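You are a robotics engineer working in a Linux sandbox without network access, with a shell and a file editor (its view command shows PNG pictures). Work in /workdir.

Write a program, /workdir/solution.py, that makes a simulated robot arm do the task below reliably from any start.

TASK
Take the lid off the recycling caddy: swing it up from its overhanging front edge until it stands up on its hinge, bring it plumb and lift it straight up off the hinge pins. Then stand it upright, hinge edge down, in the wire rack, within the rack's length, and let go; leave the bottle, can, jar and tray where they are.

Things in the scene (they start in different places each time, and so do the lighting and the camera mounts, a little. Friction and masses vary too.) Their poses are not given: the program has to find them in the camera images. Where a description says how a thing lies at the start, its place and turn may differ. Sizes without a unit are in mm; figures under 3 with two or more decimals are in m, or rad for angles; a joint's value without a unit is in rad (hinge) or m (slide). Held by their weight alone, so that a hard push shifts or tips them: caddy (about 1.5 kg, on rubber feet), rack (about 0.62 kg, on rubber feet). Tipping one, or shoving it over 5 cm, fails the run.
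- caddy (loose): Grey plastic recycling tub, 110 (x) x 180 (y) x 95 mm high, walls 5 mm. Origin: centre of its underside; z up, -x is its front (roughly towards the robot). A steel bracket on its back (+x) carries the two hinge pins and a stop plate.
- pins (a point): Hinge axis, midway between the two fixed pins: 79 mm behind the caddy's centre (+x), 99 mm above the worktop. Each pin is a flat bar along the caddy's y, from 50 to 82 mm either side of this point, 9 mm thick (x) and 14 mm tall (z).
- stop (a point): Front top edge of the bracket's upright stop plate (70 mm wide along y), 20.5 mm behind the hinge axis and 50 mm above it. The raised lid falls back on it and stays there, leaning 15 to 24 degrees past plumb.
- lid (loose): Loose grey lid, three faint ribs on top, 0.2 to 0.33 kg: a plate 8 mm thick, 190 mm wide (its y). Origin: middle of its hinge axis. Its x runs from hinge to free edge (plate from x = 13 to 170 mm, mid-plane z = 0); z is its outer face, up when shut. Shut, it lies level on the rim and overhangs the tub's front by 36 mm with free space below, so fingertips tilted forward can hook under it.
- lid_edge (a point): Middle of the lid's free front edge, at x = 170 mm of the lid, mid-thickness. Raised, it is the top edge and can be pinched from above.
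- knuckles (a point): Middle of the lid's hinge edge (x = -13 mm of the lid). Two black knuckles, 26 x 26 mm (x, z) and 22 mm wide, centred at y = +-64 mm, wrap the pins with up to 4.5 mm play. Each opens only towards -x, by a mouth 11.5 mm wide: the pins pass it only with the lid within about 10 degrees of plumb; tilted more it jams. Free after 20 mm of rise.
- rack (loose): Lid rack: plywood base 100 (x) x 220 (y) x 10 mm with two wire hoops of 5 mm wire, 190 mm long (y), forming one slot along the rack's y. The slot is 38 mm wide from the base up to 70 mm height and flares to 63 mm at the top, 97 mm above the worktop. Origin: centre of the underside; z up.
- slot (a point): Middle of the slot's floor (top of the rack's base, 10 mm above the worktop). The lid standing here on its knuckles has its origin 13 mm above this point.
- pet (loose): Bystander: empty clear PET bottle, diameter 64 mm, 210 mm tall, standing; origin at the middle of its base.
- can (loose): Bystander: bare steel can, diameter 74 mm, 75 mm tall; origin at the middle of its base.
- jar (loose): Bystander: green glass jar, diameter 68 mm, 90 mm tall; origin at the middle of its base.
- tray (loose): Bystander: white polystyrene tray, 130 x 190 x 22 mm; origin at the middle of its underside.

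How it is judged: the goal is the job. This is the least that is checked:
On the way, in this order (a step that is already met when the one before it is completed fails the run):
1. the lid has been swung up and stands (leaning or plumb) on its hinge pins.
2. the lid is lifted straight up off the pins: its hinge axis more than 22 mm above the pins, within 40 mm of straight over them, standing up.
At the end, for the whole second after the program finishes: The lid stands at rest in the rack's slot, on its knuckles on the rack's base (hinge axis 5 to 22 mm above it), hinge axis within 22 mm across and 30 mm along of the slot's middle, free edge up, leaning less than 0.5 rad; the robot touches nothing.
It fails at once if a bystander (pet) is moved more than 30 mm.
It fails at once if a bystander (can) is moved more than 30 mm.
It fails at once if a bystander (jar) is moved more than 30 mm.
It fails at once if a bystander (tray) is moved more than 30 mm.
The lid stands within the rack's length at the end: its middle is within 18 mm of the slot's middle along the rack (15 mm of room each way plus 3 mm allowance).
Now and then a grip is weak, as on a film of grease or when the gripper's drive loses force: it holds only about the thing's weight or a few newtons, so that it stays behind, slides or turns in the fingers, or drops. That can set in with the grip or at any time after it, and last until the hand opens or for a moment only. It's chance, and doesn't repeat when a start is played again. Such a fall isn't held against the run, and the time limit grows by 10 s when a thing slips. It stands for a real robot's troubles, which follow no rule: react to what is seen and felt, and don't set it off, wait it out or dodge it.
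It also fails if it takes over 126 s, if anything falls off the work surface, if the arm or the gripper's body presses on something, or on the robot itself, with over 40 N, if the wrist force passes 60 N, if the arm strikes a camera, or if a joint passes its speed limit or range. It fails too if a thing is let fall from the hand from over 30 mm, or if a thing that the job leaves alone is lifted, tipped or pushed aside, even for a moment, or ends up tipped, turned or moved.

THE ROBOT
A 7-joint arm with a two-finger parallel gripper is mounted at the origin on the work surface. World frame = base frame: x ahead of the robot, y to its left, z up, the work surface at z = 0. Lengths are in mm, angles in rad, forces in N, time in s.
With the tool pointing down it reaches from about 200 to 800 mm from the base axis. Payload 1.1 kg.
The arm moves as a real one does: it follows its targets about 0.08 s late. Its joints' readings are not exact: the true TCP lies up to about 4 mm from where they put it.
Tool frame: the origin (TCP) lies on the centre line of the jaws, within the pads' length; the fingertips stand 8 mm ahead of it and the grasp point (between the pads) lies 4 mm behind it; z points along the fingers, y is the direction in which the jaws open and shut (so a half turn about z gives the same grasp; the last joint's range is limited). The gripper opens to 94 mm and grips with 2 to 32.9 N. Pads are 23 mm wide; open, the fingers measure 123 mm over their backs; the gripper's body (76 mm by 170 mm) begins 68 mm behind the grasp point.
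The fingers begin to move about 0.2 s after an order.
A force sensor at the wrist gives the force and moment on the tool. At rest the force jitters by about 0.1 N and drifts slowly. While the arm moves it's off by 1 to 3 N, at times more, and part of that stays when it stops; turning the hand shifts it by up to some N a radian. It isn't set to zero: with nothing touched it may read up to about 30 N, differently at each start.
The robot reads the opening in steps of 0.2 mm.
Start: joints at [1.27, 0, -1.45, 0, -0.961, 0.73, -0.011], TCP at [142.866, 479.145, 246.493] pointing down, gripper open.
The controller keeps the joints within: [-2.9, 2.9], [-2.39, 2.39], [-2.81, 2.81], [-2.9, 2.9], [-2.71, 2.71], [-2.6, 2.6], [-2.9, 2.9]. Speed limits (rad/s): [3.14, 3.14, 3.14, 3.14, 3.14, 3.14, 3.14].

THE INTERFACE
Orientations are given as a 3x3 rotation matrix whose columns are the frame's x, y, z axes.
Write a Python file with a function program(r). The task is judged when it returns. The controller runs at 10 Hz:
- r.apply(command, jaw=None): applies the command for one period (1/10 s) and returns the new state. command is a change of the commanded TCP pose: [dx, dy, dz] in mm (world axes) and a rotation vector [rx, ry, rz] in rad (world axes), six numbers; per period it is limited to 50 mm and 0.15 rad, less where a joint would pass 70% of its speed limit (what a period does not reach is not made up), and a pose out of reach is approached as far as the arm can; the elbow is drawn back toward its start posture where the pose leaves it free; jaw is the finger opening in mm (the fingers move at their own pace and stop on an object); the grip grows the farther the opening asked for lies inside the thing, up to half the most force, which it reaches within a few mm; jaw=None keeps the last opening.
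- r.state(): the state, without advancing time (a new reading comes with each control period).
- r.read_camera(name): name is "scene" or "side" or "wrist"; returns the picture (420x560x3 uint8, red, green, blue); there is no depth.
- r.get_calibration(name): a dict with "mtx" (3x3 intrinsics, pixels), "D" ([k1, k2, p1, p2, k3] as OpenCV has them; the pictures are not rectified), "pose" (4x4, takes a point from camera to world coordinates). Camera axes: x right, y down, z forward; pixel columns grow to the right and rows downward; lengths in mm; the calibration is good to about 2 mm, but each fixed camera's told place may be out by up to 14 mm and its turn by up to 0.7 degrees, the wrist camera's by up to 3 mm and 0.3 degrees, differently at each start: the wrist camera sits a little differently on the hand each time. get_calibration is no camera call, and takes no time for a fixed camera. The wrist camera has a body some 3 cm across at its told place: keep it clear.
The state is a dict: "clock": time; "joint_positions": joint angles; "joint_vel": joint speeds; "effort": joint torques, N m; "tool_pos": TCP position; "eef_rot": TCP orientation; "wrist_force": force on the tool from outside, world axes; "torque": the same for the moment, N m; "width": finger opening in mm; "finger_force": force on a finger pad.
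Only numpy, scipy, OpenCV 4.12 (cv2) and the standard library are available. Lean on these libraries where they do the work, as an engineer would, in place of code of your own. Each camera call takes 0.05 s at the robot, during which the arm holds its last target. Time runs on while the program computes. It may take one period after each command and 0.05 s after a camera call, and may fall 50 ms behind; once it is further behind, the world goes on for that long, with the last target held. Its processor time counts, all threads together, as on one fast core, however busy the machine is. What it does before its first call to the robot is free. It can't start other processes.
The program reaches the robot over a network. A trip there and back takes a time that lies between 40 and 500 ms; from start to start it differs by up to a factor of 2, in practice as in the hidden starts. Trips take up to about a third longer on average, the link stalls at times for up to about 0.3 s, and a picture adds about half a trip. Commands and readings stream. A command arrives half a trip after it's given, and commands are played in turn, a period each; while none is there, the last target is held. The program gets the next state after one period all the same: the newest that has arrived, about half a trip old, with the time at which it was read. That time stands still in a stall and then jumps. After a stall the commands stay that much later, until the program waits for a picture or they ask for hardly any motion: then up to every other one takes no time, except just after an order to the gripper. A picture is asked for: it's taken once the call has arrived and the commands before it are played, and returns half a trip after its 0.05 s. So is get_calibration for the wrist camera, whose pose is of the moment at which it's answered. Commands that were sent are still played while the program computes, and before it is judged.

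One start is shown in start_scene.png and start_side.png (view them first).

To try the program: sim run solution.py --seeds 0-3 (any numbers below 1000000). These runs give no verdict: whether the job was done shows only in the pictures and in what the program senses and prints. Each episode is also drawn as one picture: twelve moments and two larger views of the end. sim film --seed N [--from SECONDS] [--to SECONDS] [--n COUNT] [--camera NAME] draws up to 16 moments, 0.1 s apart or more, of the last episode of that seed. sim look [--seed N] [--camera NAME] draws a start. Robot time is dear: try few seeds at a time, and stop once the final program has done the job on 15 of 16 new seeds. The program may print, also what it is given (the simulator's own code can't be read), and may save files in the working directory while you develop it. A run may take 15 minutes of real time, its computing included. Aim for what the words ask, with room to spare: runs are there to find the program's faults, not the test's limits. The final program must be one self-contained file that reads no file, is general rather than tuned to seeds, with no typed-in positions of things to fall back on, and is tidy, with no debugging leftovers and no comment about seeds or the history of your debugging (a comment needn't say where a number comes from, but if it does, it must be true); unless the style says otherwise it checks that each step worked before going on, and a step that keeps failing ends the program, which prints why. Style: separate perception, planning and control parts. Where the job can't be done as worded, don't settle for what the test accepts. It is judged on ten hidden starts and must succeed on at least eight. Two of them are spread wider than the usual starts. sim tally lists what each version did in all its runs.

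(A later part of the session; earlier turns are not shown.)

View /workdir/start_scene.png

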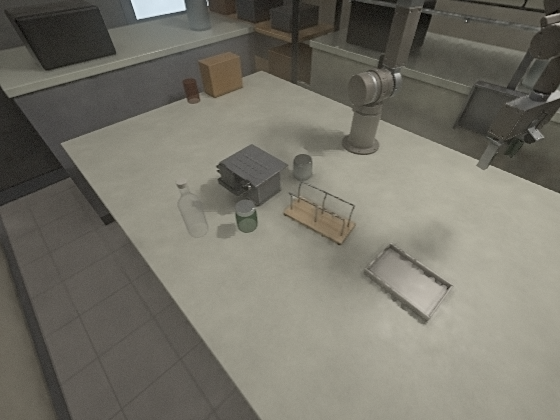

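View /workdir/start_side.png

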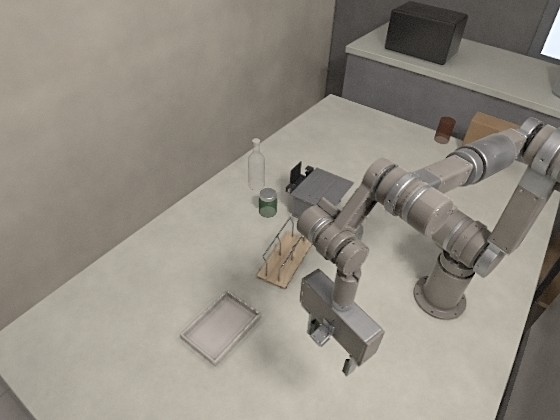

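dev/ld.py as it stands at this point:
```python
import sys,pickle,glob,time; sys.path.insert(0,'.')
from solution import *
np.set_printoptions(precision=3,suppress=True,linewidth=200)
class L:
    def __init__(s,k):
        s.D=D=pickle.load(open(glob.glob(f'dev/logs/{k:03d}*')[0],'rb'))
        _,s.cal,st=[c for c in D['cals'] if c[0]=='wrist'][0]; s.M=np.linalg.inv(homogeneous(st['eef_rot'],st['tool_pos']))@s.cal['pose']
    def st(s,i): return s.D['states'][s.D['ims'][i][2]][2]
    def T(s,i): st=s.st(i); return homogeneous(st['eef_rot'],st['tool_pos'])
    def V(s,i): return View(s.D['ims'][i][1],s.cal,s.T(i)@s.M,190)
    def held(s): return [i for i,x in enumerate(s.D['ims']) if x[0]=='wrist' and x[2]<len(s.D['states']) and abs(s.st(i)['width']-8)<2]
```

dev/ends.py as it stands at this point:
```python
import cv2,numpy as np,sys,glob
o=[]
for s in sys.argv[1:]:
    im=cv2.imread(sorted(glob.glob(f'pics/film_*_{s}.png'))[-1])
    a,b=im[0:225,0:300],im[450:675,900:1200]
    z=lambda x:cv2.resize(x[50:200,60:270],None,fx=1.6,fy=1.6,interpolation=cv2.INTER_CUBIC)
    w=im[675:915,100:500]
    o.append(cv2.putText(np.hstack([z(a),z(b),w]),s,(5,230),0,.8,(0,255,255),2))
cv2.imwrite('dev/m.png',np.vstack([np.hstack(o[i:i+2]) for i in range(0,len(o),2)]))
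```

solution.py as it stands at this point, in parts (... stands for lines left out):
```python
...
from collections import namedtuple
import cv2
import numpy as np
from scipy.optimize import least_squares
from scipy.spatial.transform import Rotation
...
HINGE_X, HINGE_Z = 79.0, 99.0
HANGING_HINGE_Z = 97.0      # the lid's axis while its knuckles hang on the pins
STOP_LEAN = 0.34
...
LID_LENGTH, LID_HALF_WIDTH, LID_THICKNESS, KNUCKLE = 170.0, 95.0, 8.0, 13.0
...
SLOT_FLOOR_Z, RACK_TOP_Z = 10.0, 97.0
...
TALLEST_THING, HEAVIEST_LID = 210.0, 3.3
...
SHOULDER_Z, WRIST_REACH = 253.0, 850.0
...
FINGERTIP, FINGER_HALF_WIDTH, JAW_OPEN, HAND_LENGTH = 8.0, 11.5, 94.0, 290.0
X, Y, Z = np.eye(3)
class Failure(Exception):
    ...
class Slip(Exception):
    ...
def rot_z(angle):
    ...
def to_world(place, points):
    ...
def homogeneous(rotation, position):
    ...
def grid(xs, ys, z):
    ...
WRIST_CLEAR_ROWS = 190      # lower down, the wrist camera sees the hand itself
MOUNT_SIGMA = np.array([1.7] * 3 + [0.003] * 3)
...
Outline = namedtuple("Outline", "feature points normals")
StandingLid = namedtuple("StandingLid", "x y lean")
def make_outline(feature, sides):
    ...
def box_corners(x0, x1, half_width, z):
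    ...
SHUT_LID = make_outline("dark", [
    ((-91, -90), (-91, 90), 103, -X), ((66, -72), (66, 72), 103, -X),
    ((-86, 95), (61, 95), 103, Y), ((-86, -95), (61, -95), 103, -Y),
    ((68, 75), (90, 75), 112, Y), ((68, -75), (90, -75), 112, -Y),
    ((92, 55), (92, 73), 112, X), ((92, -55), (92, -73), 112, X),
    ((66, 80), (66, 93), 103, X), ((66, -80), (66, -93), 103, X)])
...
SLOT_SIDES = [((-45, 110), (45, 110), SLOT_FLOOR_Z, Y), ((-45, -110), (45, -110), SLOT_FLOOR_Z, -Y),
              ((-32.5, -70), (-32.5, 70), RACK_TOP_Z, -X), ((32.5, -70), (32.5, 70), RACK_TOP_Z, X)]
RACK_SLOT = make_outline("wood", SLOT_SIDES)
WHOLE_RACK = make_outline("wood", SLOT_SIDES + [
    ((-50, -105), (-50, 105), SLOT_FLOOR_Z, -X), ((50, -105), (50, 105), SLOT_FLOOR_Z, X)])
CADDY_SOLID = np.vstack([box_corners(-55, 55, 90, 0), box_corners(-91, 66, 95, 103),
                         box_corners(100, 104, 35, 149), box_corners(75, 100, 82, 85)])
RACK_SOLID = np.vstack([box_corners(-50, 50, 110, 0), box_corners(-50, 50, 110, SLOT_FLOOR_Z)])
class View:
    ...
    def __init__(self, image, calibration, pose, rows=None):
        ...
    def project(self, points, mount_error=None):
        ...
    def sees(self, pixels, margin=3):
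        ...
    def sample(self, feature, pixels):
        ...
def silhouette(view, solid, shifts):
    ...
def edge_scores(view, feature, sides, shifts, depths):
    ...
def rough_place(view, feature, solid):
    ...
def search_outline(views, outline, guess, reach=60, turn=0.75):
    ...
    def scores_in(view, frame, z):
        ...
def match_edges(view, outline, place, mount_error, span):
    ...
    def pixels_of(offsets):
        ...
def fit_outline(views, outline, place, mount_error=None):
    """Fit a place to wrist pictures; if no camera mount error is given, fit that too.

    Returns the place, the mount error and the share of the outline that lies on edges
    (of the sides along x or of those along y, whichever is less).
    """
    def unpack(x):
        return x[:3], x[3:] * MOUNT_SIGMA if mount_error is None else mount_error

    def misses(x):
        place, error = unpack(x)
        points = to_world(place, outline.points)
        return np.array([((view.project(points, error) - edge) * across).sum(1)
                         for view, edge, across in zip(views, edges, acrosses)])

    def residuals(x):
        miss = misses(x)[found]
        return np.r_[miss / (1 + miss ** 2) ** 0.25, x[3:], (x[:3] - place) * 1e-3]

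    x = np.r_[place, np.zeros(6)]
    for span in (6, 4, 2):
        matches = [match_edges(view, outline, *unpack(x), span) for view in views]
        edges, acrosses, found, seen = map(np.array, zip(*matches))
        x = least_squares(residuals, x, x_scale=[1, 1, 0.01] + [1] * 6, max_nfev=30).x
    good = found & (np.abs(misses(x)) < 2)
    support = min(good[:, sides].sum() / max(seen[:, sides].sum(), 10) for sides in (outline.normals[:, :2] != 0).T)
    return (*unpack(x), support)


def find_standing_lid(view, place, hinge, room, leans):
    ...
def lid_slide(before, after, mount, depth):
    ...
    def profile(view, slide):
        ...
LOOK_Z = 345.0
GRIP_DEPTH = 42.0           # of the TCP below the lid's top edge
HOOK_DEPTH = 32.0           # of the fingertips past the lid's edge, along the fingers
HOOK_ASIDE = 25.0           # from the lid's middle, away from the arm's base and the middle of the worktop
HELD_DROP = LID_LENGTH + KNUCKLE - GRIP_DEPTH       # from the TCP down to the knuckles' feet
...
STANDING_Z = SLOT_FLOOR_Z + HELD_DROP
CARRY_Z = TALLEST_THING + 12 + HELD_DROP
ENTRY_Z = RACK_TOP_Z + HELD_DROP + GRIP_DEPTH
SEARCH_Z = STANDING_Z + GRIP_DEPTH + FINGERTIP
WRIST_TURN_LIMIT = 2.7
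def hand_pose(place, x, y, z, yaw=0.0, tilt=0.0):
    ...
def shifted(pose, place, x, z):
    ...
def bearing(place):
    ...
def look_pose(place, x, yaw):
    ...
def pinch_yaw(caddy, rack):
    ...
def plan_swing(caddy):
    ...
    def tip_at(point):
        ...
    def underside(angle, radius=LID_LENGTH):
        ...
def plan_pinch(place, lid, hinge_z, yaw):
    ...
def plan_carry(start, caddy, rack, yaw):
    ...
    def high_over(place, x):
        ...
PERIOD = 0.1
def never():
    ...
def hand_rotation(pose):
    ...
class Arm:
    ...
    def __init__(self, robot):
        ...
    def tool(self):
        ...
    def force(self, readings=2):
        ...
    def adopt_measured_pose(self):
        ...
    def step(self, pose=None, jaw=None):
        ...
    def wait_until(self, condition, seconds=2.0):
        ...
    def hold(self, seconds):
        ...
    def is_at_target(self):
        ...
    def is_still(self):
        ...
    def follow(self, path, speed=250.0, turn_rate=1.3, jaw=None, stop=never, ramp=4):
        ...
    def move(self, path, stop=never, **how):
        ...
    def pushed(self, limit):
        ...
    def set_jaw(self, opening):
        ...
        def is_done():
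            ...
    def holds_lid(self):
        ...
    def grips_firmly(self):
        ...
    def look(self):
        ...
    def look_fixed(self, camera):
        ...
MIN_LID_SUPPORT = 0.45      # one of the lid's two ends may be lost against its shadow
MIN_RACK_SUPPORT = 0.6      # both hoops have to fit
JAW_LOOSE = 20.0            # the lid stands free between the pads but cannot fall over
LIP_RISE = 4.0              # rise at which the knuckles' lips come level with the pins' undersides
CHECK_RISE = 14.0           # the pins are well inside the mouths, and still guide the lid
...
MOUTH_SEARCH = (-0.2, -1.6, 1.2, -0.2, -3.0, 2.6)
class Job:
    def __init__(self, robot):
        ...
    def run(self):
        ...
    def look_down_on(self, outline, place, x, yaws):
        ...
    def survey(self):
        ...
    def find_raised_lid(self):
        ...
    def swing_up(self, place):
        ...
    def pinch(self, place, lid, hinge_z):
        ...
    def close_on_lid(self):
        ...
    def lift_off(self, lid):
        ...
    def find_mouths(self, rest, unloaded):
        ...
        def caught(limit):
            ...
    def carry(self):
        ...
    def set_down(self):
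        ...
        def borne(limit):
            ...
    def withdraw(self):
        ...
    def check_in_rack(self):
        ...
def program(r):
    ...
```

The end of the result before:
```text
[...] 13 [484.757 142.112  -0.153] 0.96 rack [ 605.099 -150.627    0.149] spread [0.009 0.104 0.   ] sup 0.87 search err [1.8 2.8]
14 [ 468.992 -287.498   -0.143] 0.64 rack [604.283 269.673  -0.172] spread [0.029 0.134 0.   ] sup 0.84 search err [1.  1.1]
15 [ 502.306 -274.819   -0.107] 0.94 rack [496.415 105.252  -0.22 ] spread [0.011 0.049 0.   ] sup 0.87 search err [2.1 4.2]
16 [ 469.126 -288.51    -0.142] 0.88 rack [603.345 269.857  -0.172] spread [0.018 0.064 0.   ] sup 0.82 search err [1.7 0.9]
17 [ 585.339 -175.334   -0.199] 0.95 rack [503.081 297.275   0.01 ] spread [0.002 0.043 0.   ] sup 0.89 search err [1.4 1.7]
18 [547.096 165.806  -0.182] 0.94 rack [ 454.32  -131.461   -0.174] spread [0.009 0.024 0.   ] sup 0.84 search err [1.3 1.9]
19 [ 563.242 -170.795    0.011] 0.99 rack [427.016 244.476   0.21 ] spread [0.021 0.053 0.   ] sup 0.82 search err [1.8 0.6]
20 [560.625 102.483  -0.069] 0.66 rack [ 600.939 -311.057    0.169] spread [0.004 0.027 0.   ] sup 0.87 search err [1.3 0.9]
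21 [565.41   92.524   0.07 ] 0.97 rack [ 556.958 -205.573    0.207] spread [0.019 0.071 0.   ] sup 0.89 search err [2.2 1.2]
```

```bash
cd /workdir; sed -i 's/for span in (6, 4, 2)/for span in (9, 4, 2)/' solution.py; python3 - <<'E'
import sys; sys.path.insert(0,'dev')
from ld import *
rng=np.random.default_rng(0)
for k in range(2,22):
    l=L(k); c=l.D['cals'][[c[0] for c in l.D['cals']].index('scene')][1]; f=View(l.D['ims'][0][1],c,c['pose']); g=rough_place(f,'dark',CADDY_SOLID); gr=rough_place(f,'wood',RACK_SOLID)
    V=[l.V(2),l.V(3)]; p=search_outline(V,SHUT_LID,g); q,e,s=fit_outline(V,SHUT_LID,p)
    out=[]
    for n in range(4):
        r0=search_outline([l.V(1)],WHOLE_RACK,gr+(n>0)*rng.normal(size=3)*[8,8,.1]); r,_,sr=fit_outline([l.V(1)],RACK_SLOT,r0,e); out.append([*r,sr])
    out=np.array(out); print(k,q,round(s,2),(p-q).round(1),'rack',out[0,:3],'spread',np.ptp(out[:,:2],axis=0),'sup',out[:,3].min().round(2))
E
```

```text
2 [ 575.649 -171.394    0.198] 0.94 [0.5 0.7 0. ] rack [408.02  221.197  -0.041] spread [0.006 0.009] sup 0.9
3 [531.897 127.489  -0.214] 0.9 [-0.1 -0.5 -0. ] rack [ 563.523 -212.59     0.105] spread [0.01  0.038] sup 0.82
4 [587.401 209.962  -0.183] 0.94 [-0.1 -0.5 -0. ] rack [ 534.24  -159.426   -0.201] spread [0.022 0.035] sup 0.81
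5 [538.531 119.669  -0.182] 0.91 [ 0.5 -0.7  0. ] rack [ 594.336 -275.974   -0.142] spread [0.015 0.012] sup 0.87
6 [ 551.255 -144.21     0.037] 0.95 [-0.  0. -0.] rack [572.262 208.477  -0.154] spread [0.012 0.042] sup 0.87
7 [ 444.815 -285.104   -0.098] 0.97 [-0.5 -1.8 -0. ] rack [524.076 278.429  -0.2  ] spread [0.014 0.035] sup 0.84
8 [498.333 269.861   0.124] 0.85 [ 0.9  1.2 -0. ] rack [442.934 -90.798  -0.063] spread [0.017 0.05 ] sup 0.85
9 [ 473.278 -199.022    0.119] 0.92 [ 0.2 -1.9 -0. ] rack [607.092  71.517   0.183] spread [0.004 0.017] sup 0.71
10 [ 553.932 -243.565   -0.119] 0.97 [ 0.6 -0.6 -0. ] rack [407.787 291.423   0.142] spread [0.009 0.057] sup 0.9
11 [530.156 291.084  -0.054] 0.94 [-0.4 -0.7 -0. ] rack [ 653.714 -219.426   -0.076] spread [0.007 0.044] sup 0.9
12 [424.822 284.682  -0.209] 1.0 [-0.2  3.6 -0. ] rack [ 383.27  -240.211   -0.166] spread [0.007 0.033] sup 0.9
13 [484.755 142.118  -0.153] 0.96 [ 1.  -2.2  0. ] rack [ 605.104 -150.657    0.149] spread [0.01  0.098] sup 0.85
14 [ 468.71  -289.155   -0.143] 0.79 [0.2 2.7 0. ] rack [602.661 270.089  -0.172] spread [0.02  0.085] sup 0.84
15 [ 502.31  -274.82    -0.107] 0.95 [ 0.8 -1.6 -0. ] rack [496.408 105.243  -0.22 ] spread [0.014 0.062] sup 0.85
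16 [ 469.115 -288.511   -0.142] 0.88 [-0.2  2.1  0. ] rack [603.347 269.825  -0.172] spread [0.006 0.048] sup 0.84
17 [ 585.328 -175.373   -0.199] 0.99 [ 1.1  1.6 -0. ] rack [503.121 297.286   0.01 ] spread [0.008 0.037] sup 0.89
18 [547.104 165.834  -0.182] 0.93 [-0.2  0.7 -0. ] rack [ 454.345 -131.426   -0.174] spread [0.007 0.057] sup 0.82
19 [ 563.239 -170.794    0.011] 0.99 [ 0.8 -0.2 -0. ] rack [427.03  244.403   0.21 ] spread [0.022 0.062] sup 0.82
20 [560.842 105.52   -0.068] 0.91 [-0.2 -3.2 -0. ] rack [ 603.954 -310.582    0.169] spread [0.008 0.014] sup 0.89
21 [565.414  92.521   0.07 ] 0.97 [ 0.5 -0.  -0. ] rack [ 556.951 -205.599    0.207] spread [0.013 0.046] sup 0.89
```

```bash
cd /workdir; sim run solution.py --seeds 200-207 | grep -v -e drawn -e printed: | sed 's/(forces.*limit)//'; python3 dev/ends.py $(seq 200 207)
```

View /workdir/dev/m.png

```text
seed 200: ran (60.16 s, 1.51 s of it while the program computed)
  peaks : {'wrist_N': 9.82, 'joint_speed': 0.5}
    The lid stands in the rack: 2 mm off its middle, lean 0.03 rad.
seed 201: ran (58.65 s, 1.54 s of it while the program computed)
  peaks : {'wrist_N': 8.87, 'joint_speed': 0.43}
    The lid stands in the rack: 2 mm off its middle, lean 0.06 rad.
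seed 202: ran (59.08 s, 1.39 s of it while the program computed)
  peaks : {'wrist_N': 10.09, 'joint_speed': 0.48}
    The lid stands in the rack: 2 mm off its middle, lean 0.00 rad.
seed 203: ran (58.41 s, 1.32 s of it while the program computed)
  peaks : {'wrist_N': 7.32, 'joint_speed': 0.5}
    The lid stands in the rack: 0 mm off its middle, lean 0.06 rad.
seed 204: ran (61.56 s, 1.47 s of it while the program computed)
  peaks : {'wrist_N': 10.76, 'joint_speed': 0.48}
    The lid stands in the rack: 2 mm off its middle, lean 0.04 rad.
seed 205: ran (62.12 s, 1.52 s of it while the program computed)
  peaks : {'wrist_N': 9.78, 'joint_speed': 0.49}
    The lid stands in the rack: 2 mm off its middle, lean 0.05 rad.
seed 206: ran (54.51 s, 1.48 s of it while the program computed)
  peaks : {'wrist_N': 8.95, 'joint_speed': 0.43}
    The lid stands in the rack: 2 mm off its middle, lean 0.08 rad.
seed 207: ran (60.78 s, 1.42 s of it while the program computed)
  peaks : {'wrist_N': 9.44, 'joint_speed': 0.52}
    The lid stands in the rack: 2 mm off its middle, lean 0.01 rad.
8 run
```

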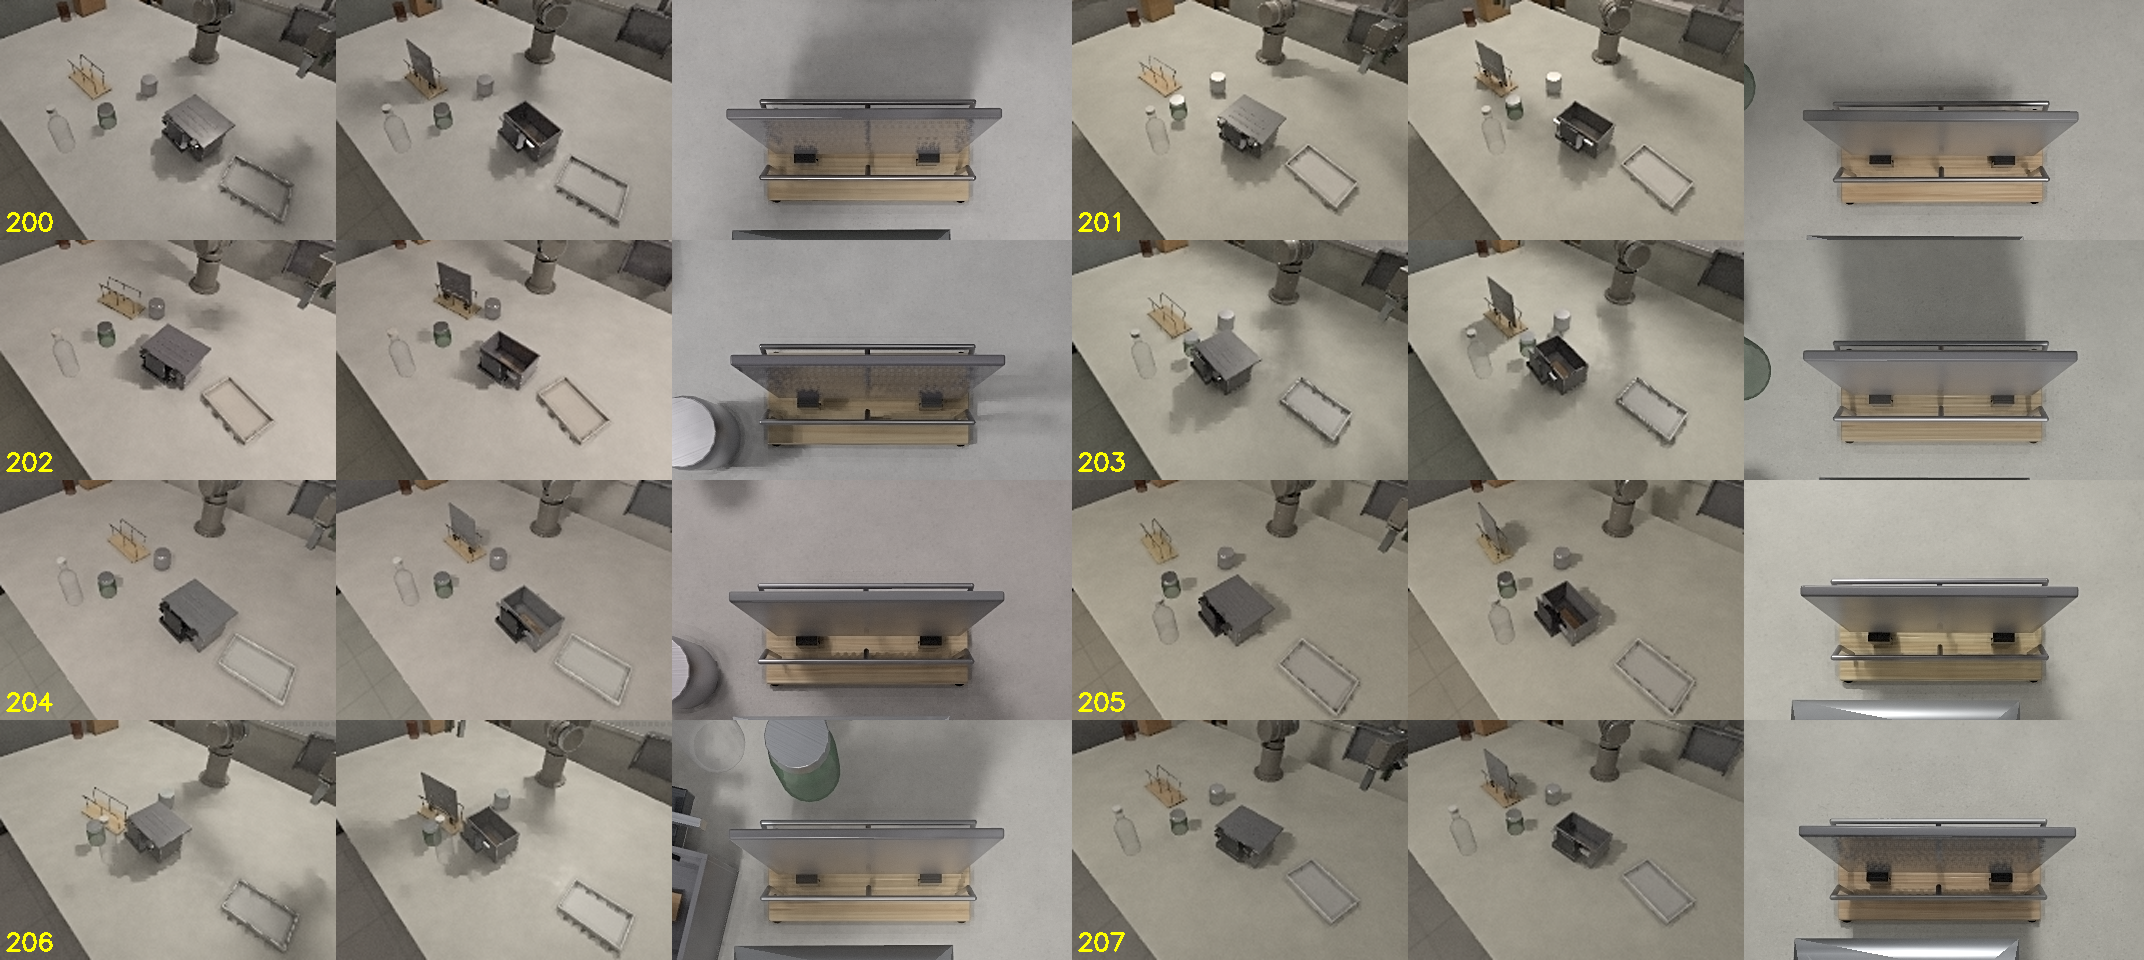

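```bash
cd /workdir; sim run solution.py --seeds 208-215 | grep -v -e drawn -e printed: | sed 's/(forces.*limit)//'; python3 dev/ends.py $(seq 208 215); sim tally | tail -30; grep -n -i -e dbg -e seed -e "open(" solution.py; awk 'length>120' solution.py
```

View /workdir/dev/m.png

```text
seed 208: ran (37.25 s, 3.7 s of it while the program computed)
  peaks : {'wrist_N': 0.91, 'joint_speed': 0.55}
    Stopped: the caddy and the rack cannot both be made out
seed 209: ran (56.6 s, 1.43 s of it while the program computed)
  peaks : {'wrist_N': 7.09, 'joint_speed': 0.64}
    The lid stands in the rack: 2 mm off its middle, lean 0.00 rad.
seed 210: ran (55.29 s, 1.43 s of it while the program computed)
  peaks : {'wrist_N': 8.48, 'joint_speed': 0.59}
    The lid stands in the rack: 0 mm off its middle, lean 0.01 rad.
seed 211: ran (57.58 s, 1.53 s of it while the program computed)
  peaks : {'wrist_N': 8.32, 'joint_speed': 0.49}
    The lid stands in the rack: 2 mm off its middle, lean 0.03 rad.
seed 212: ran (54.48 s, 1.48 s of it while the program computed)
  peaks : {'wrist_N': 8.88, 'joint_speed': 0.6}
    The lid stands in the rack: 2 mm off its middle, lean 0.03 rad.
seed 213: ran (56.5 s, 1.43 s of it while the program computed)
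  peaks : {'wrist_N': 8.82, 'joint_speed': 0.64}
    The lid stands in the rack: 2 mm off its middle, lean 0.02 rad.
seed 214: ran (66.93 s, 1.44 s of it while the program computed)
  peaks : {'wrist_N': 9.04, 'joint_speed': 0.42}
    The grip is weak; gripping again.
    The lid stands in the rack: 4 mm off its middle, lean 0.00 rad.
seed 215: ran (60.16 s, 1.52 s of it while the program computed)
  peaks : {'wrist_N': 10.09, 'joint_speed': 0.43}
    The lid stands in the rack: 2 mm off its middle, lean 0.01 rad.
8 run
version 1, dev/ex1.py: 1 runs, on seeds 0; peak wrist force 1 N, highest fall 0 mm, largest shift of a thing to be left alone 0 mm
version 2, dev/ex2.py: 1 runs, on seeds 0; peak wrist force 10 N, highest fall 0 mm, largest shift of a thing to be left alone 0 mm
version 3, dev/run.py: 13 runs, on seeds 0-1,6-12,19-21; peak wrist force 13 N, highest fall 0 mm, largest shift of a thing to be left alone 0 mm
version 4, dev/probe.py: 4 runs, on seeds 2-5; peak wrist force 8 N, highest fall 0 mm, largest shift of a thing to be left alone 0 mm
version 5, dev/inject.py: 2 runs, on seeds 12-13; peak wrist force 12 N, highest fall 6 mm, largest shift of a thing to be left alone 0 mm
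version 6, dev/air.py: 1 runs, on seeds 9; peak wrist force 1 N, highest fall 0 mm, largest shift of a thing to be left alone 0 mm
version 7, dev/inject2.py: 1 runs, on seeds 22; peak wrist force 12 N, highest fall 36 mm, largest shift of a thing to be left alone 0 mm
version 8, solution.py: 16 runs, on seeds 100-115; peak wrist force 11 N, highest fall 0 mm, largest shift of a thing to be left alone 0 mm
version 9, dev/sv.py: 2 runs, on seeds 108,111; peak wrist force 2 N, highest fall 0 mm, largest shift of a thing to be left alone 0 mm
version 10, solution.py as it stands: 16 runs, on seeds 200-215; peak wrist force 11 N, highest fall 0 mm, largest shift of a thing to be left alone 0 mm
```

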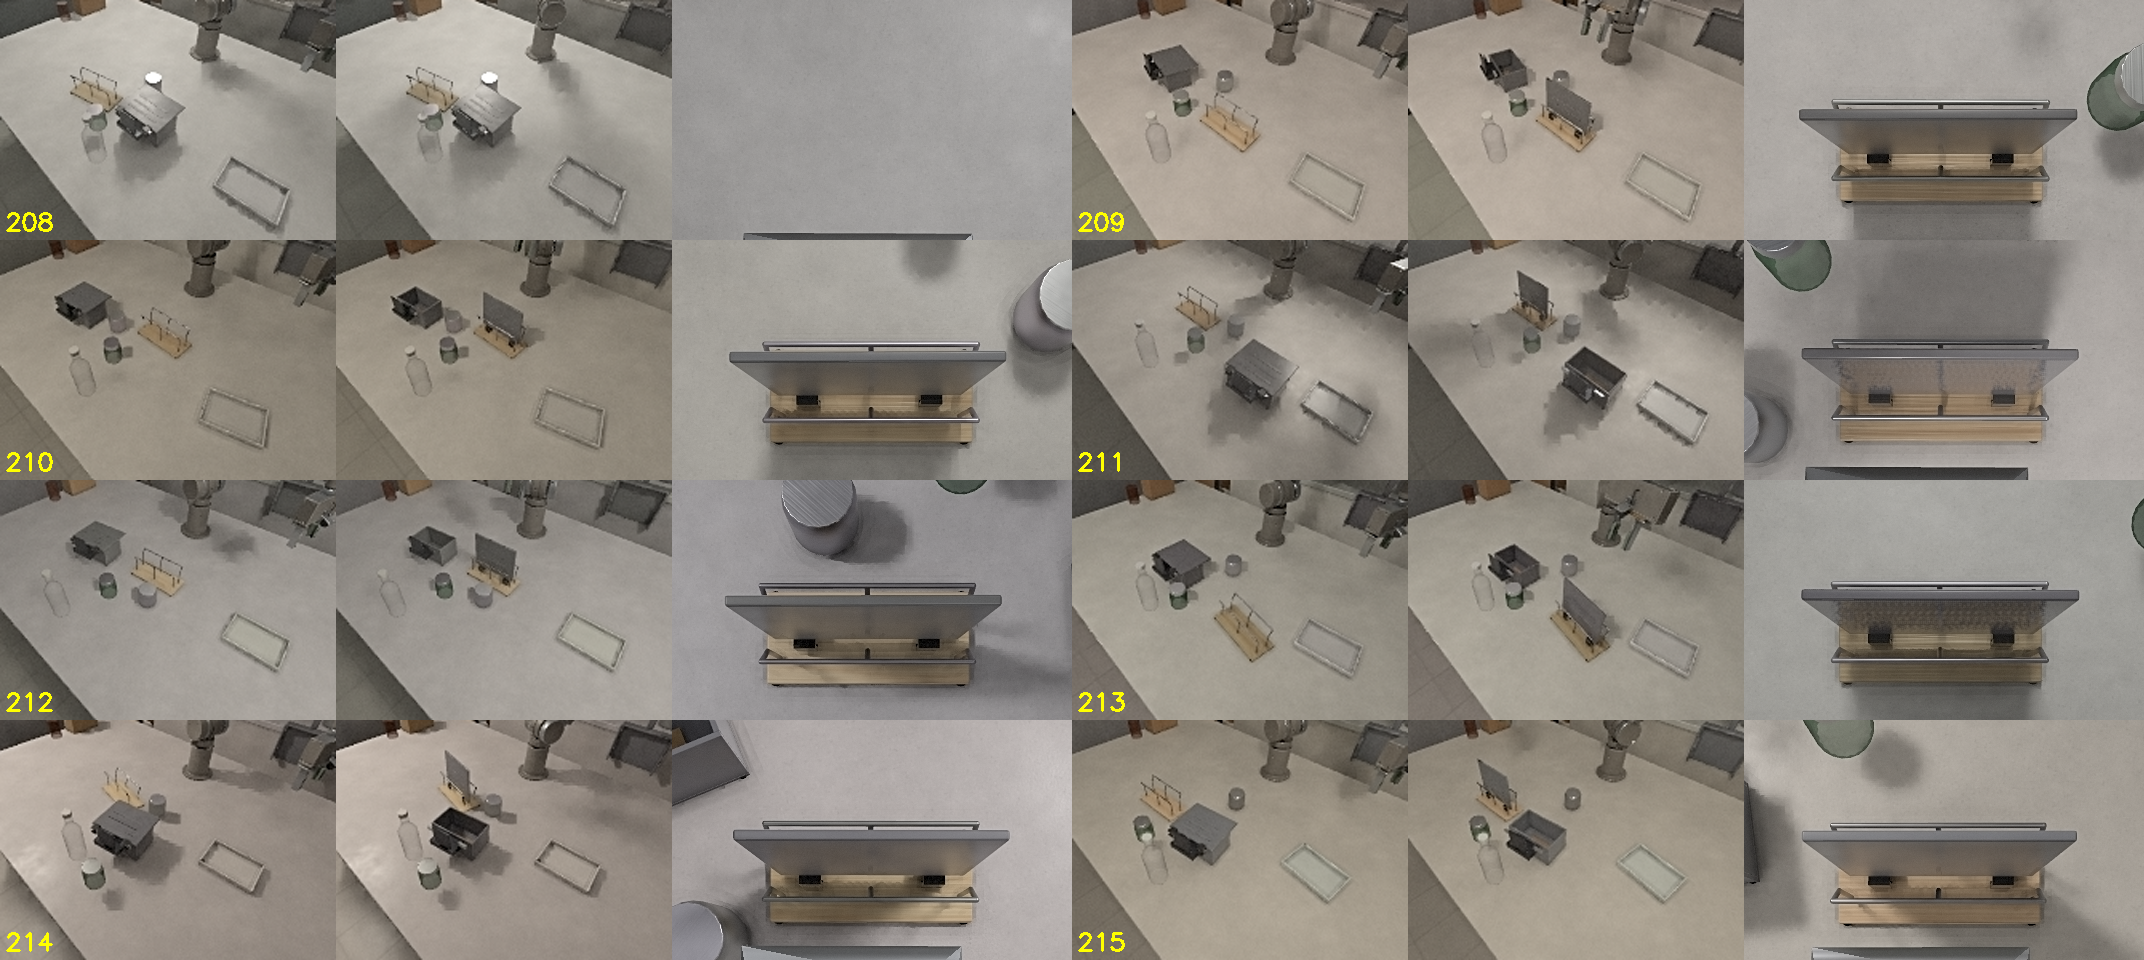

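```bash
cd /workdir; sim film --seed 208 --camera wrist --from 5 --to 37 --n 16; sim film --seed 208 --camera side --from 5 --to 37 --n 16; ls -t pics | head -3; sim tally | tail -1; python3 -m py_compile solution.py && echo compiles; cp "pics/$(ls -t pics | sed -n 2p)" dev/a.png; cp "pics/$(ls -t pics | sed -n 1p)" dev/m.png
```

View /workdir/dev/a.png

View /workdir/dev/m.png

```text
picture: /workdir/pics/part_0_208.png
picture: /workdir/pics/part_1_208.png
part_1_208.png
part_0_208.png
film_57_215.png
version 10, solution.py as it stands: 16 runs, on seeds 200-215; peak wrist force 11 N, highest fall 0 mm, largest shift of a thing to be left alone 0 mm
compiles
```

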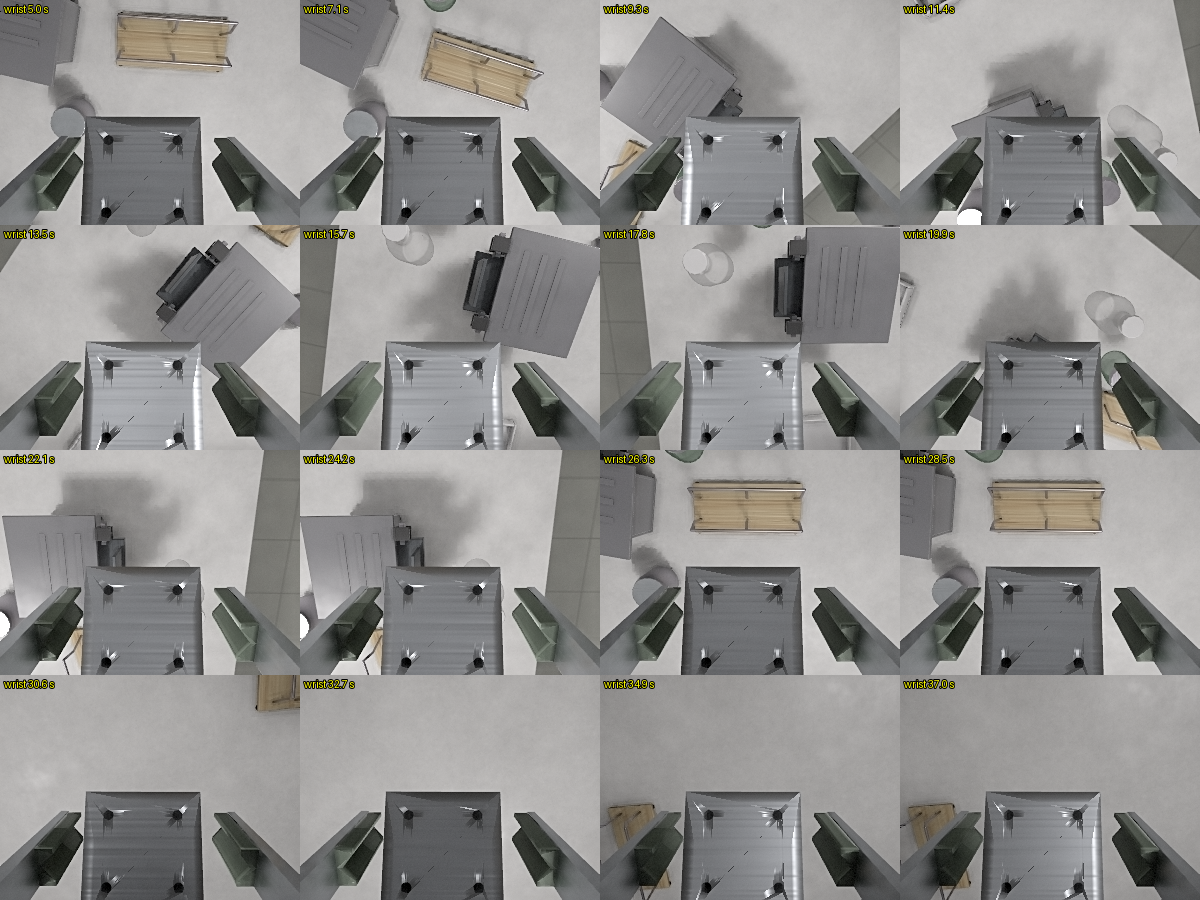

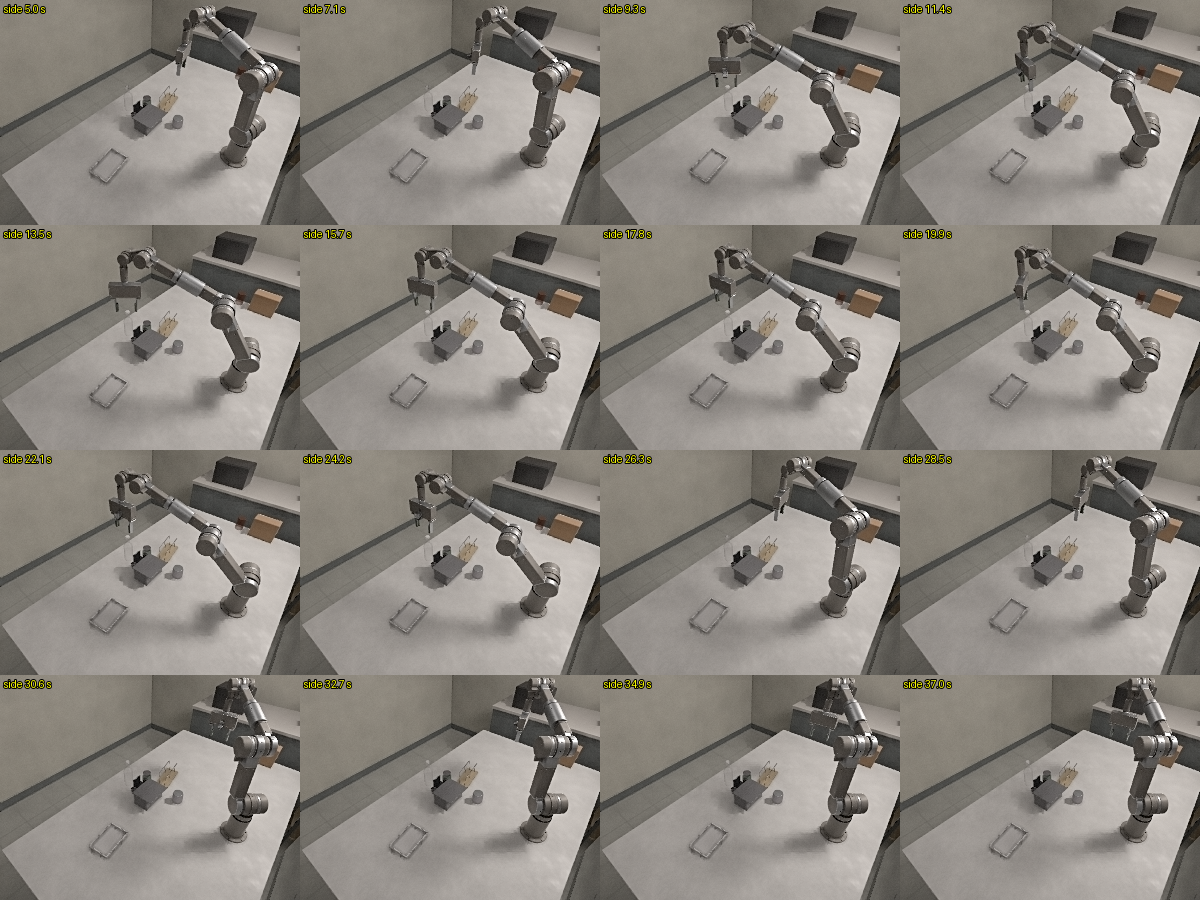

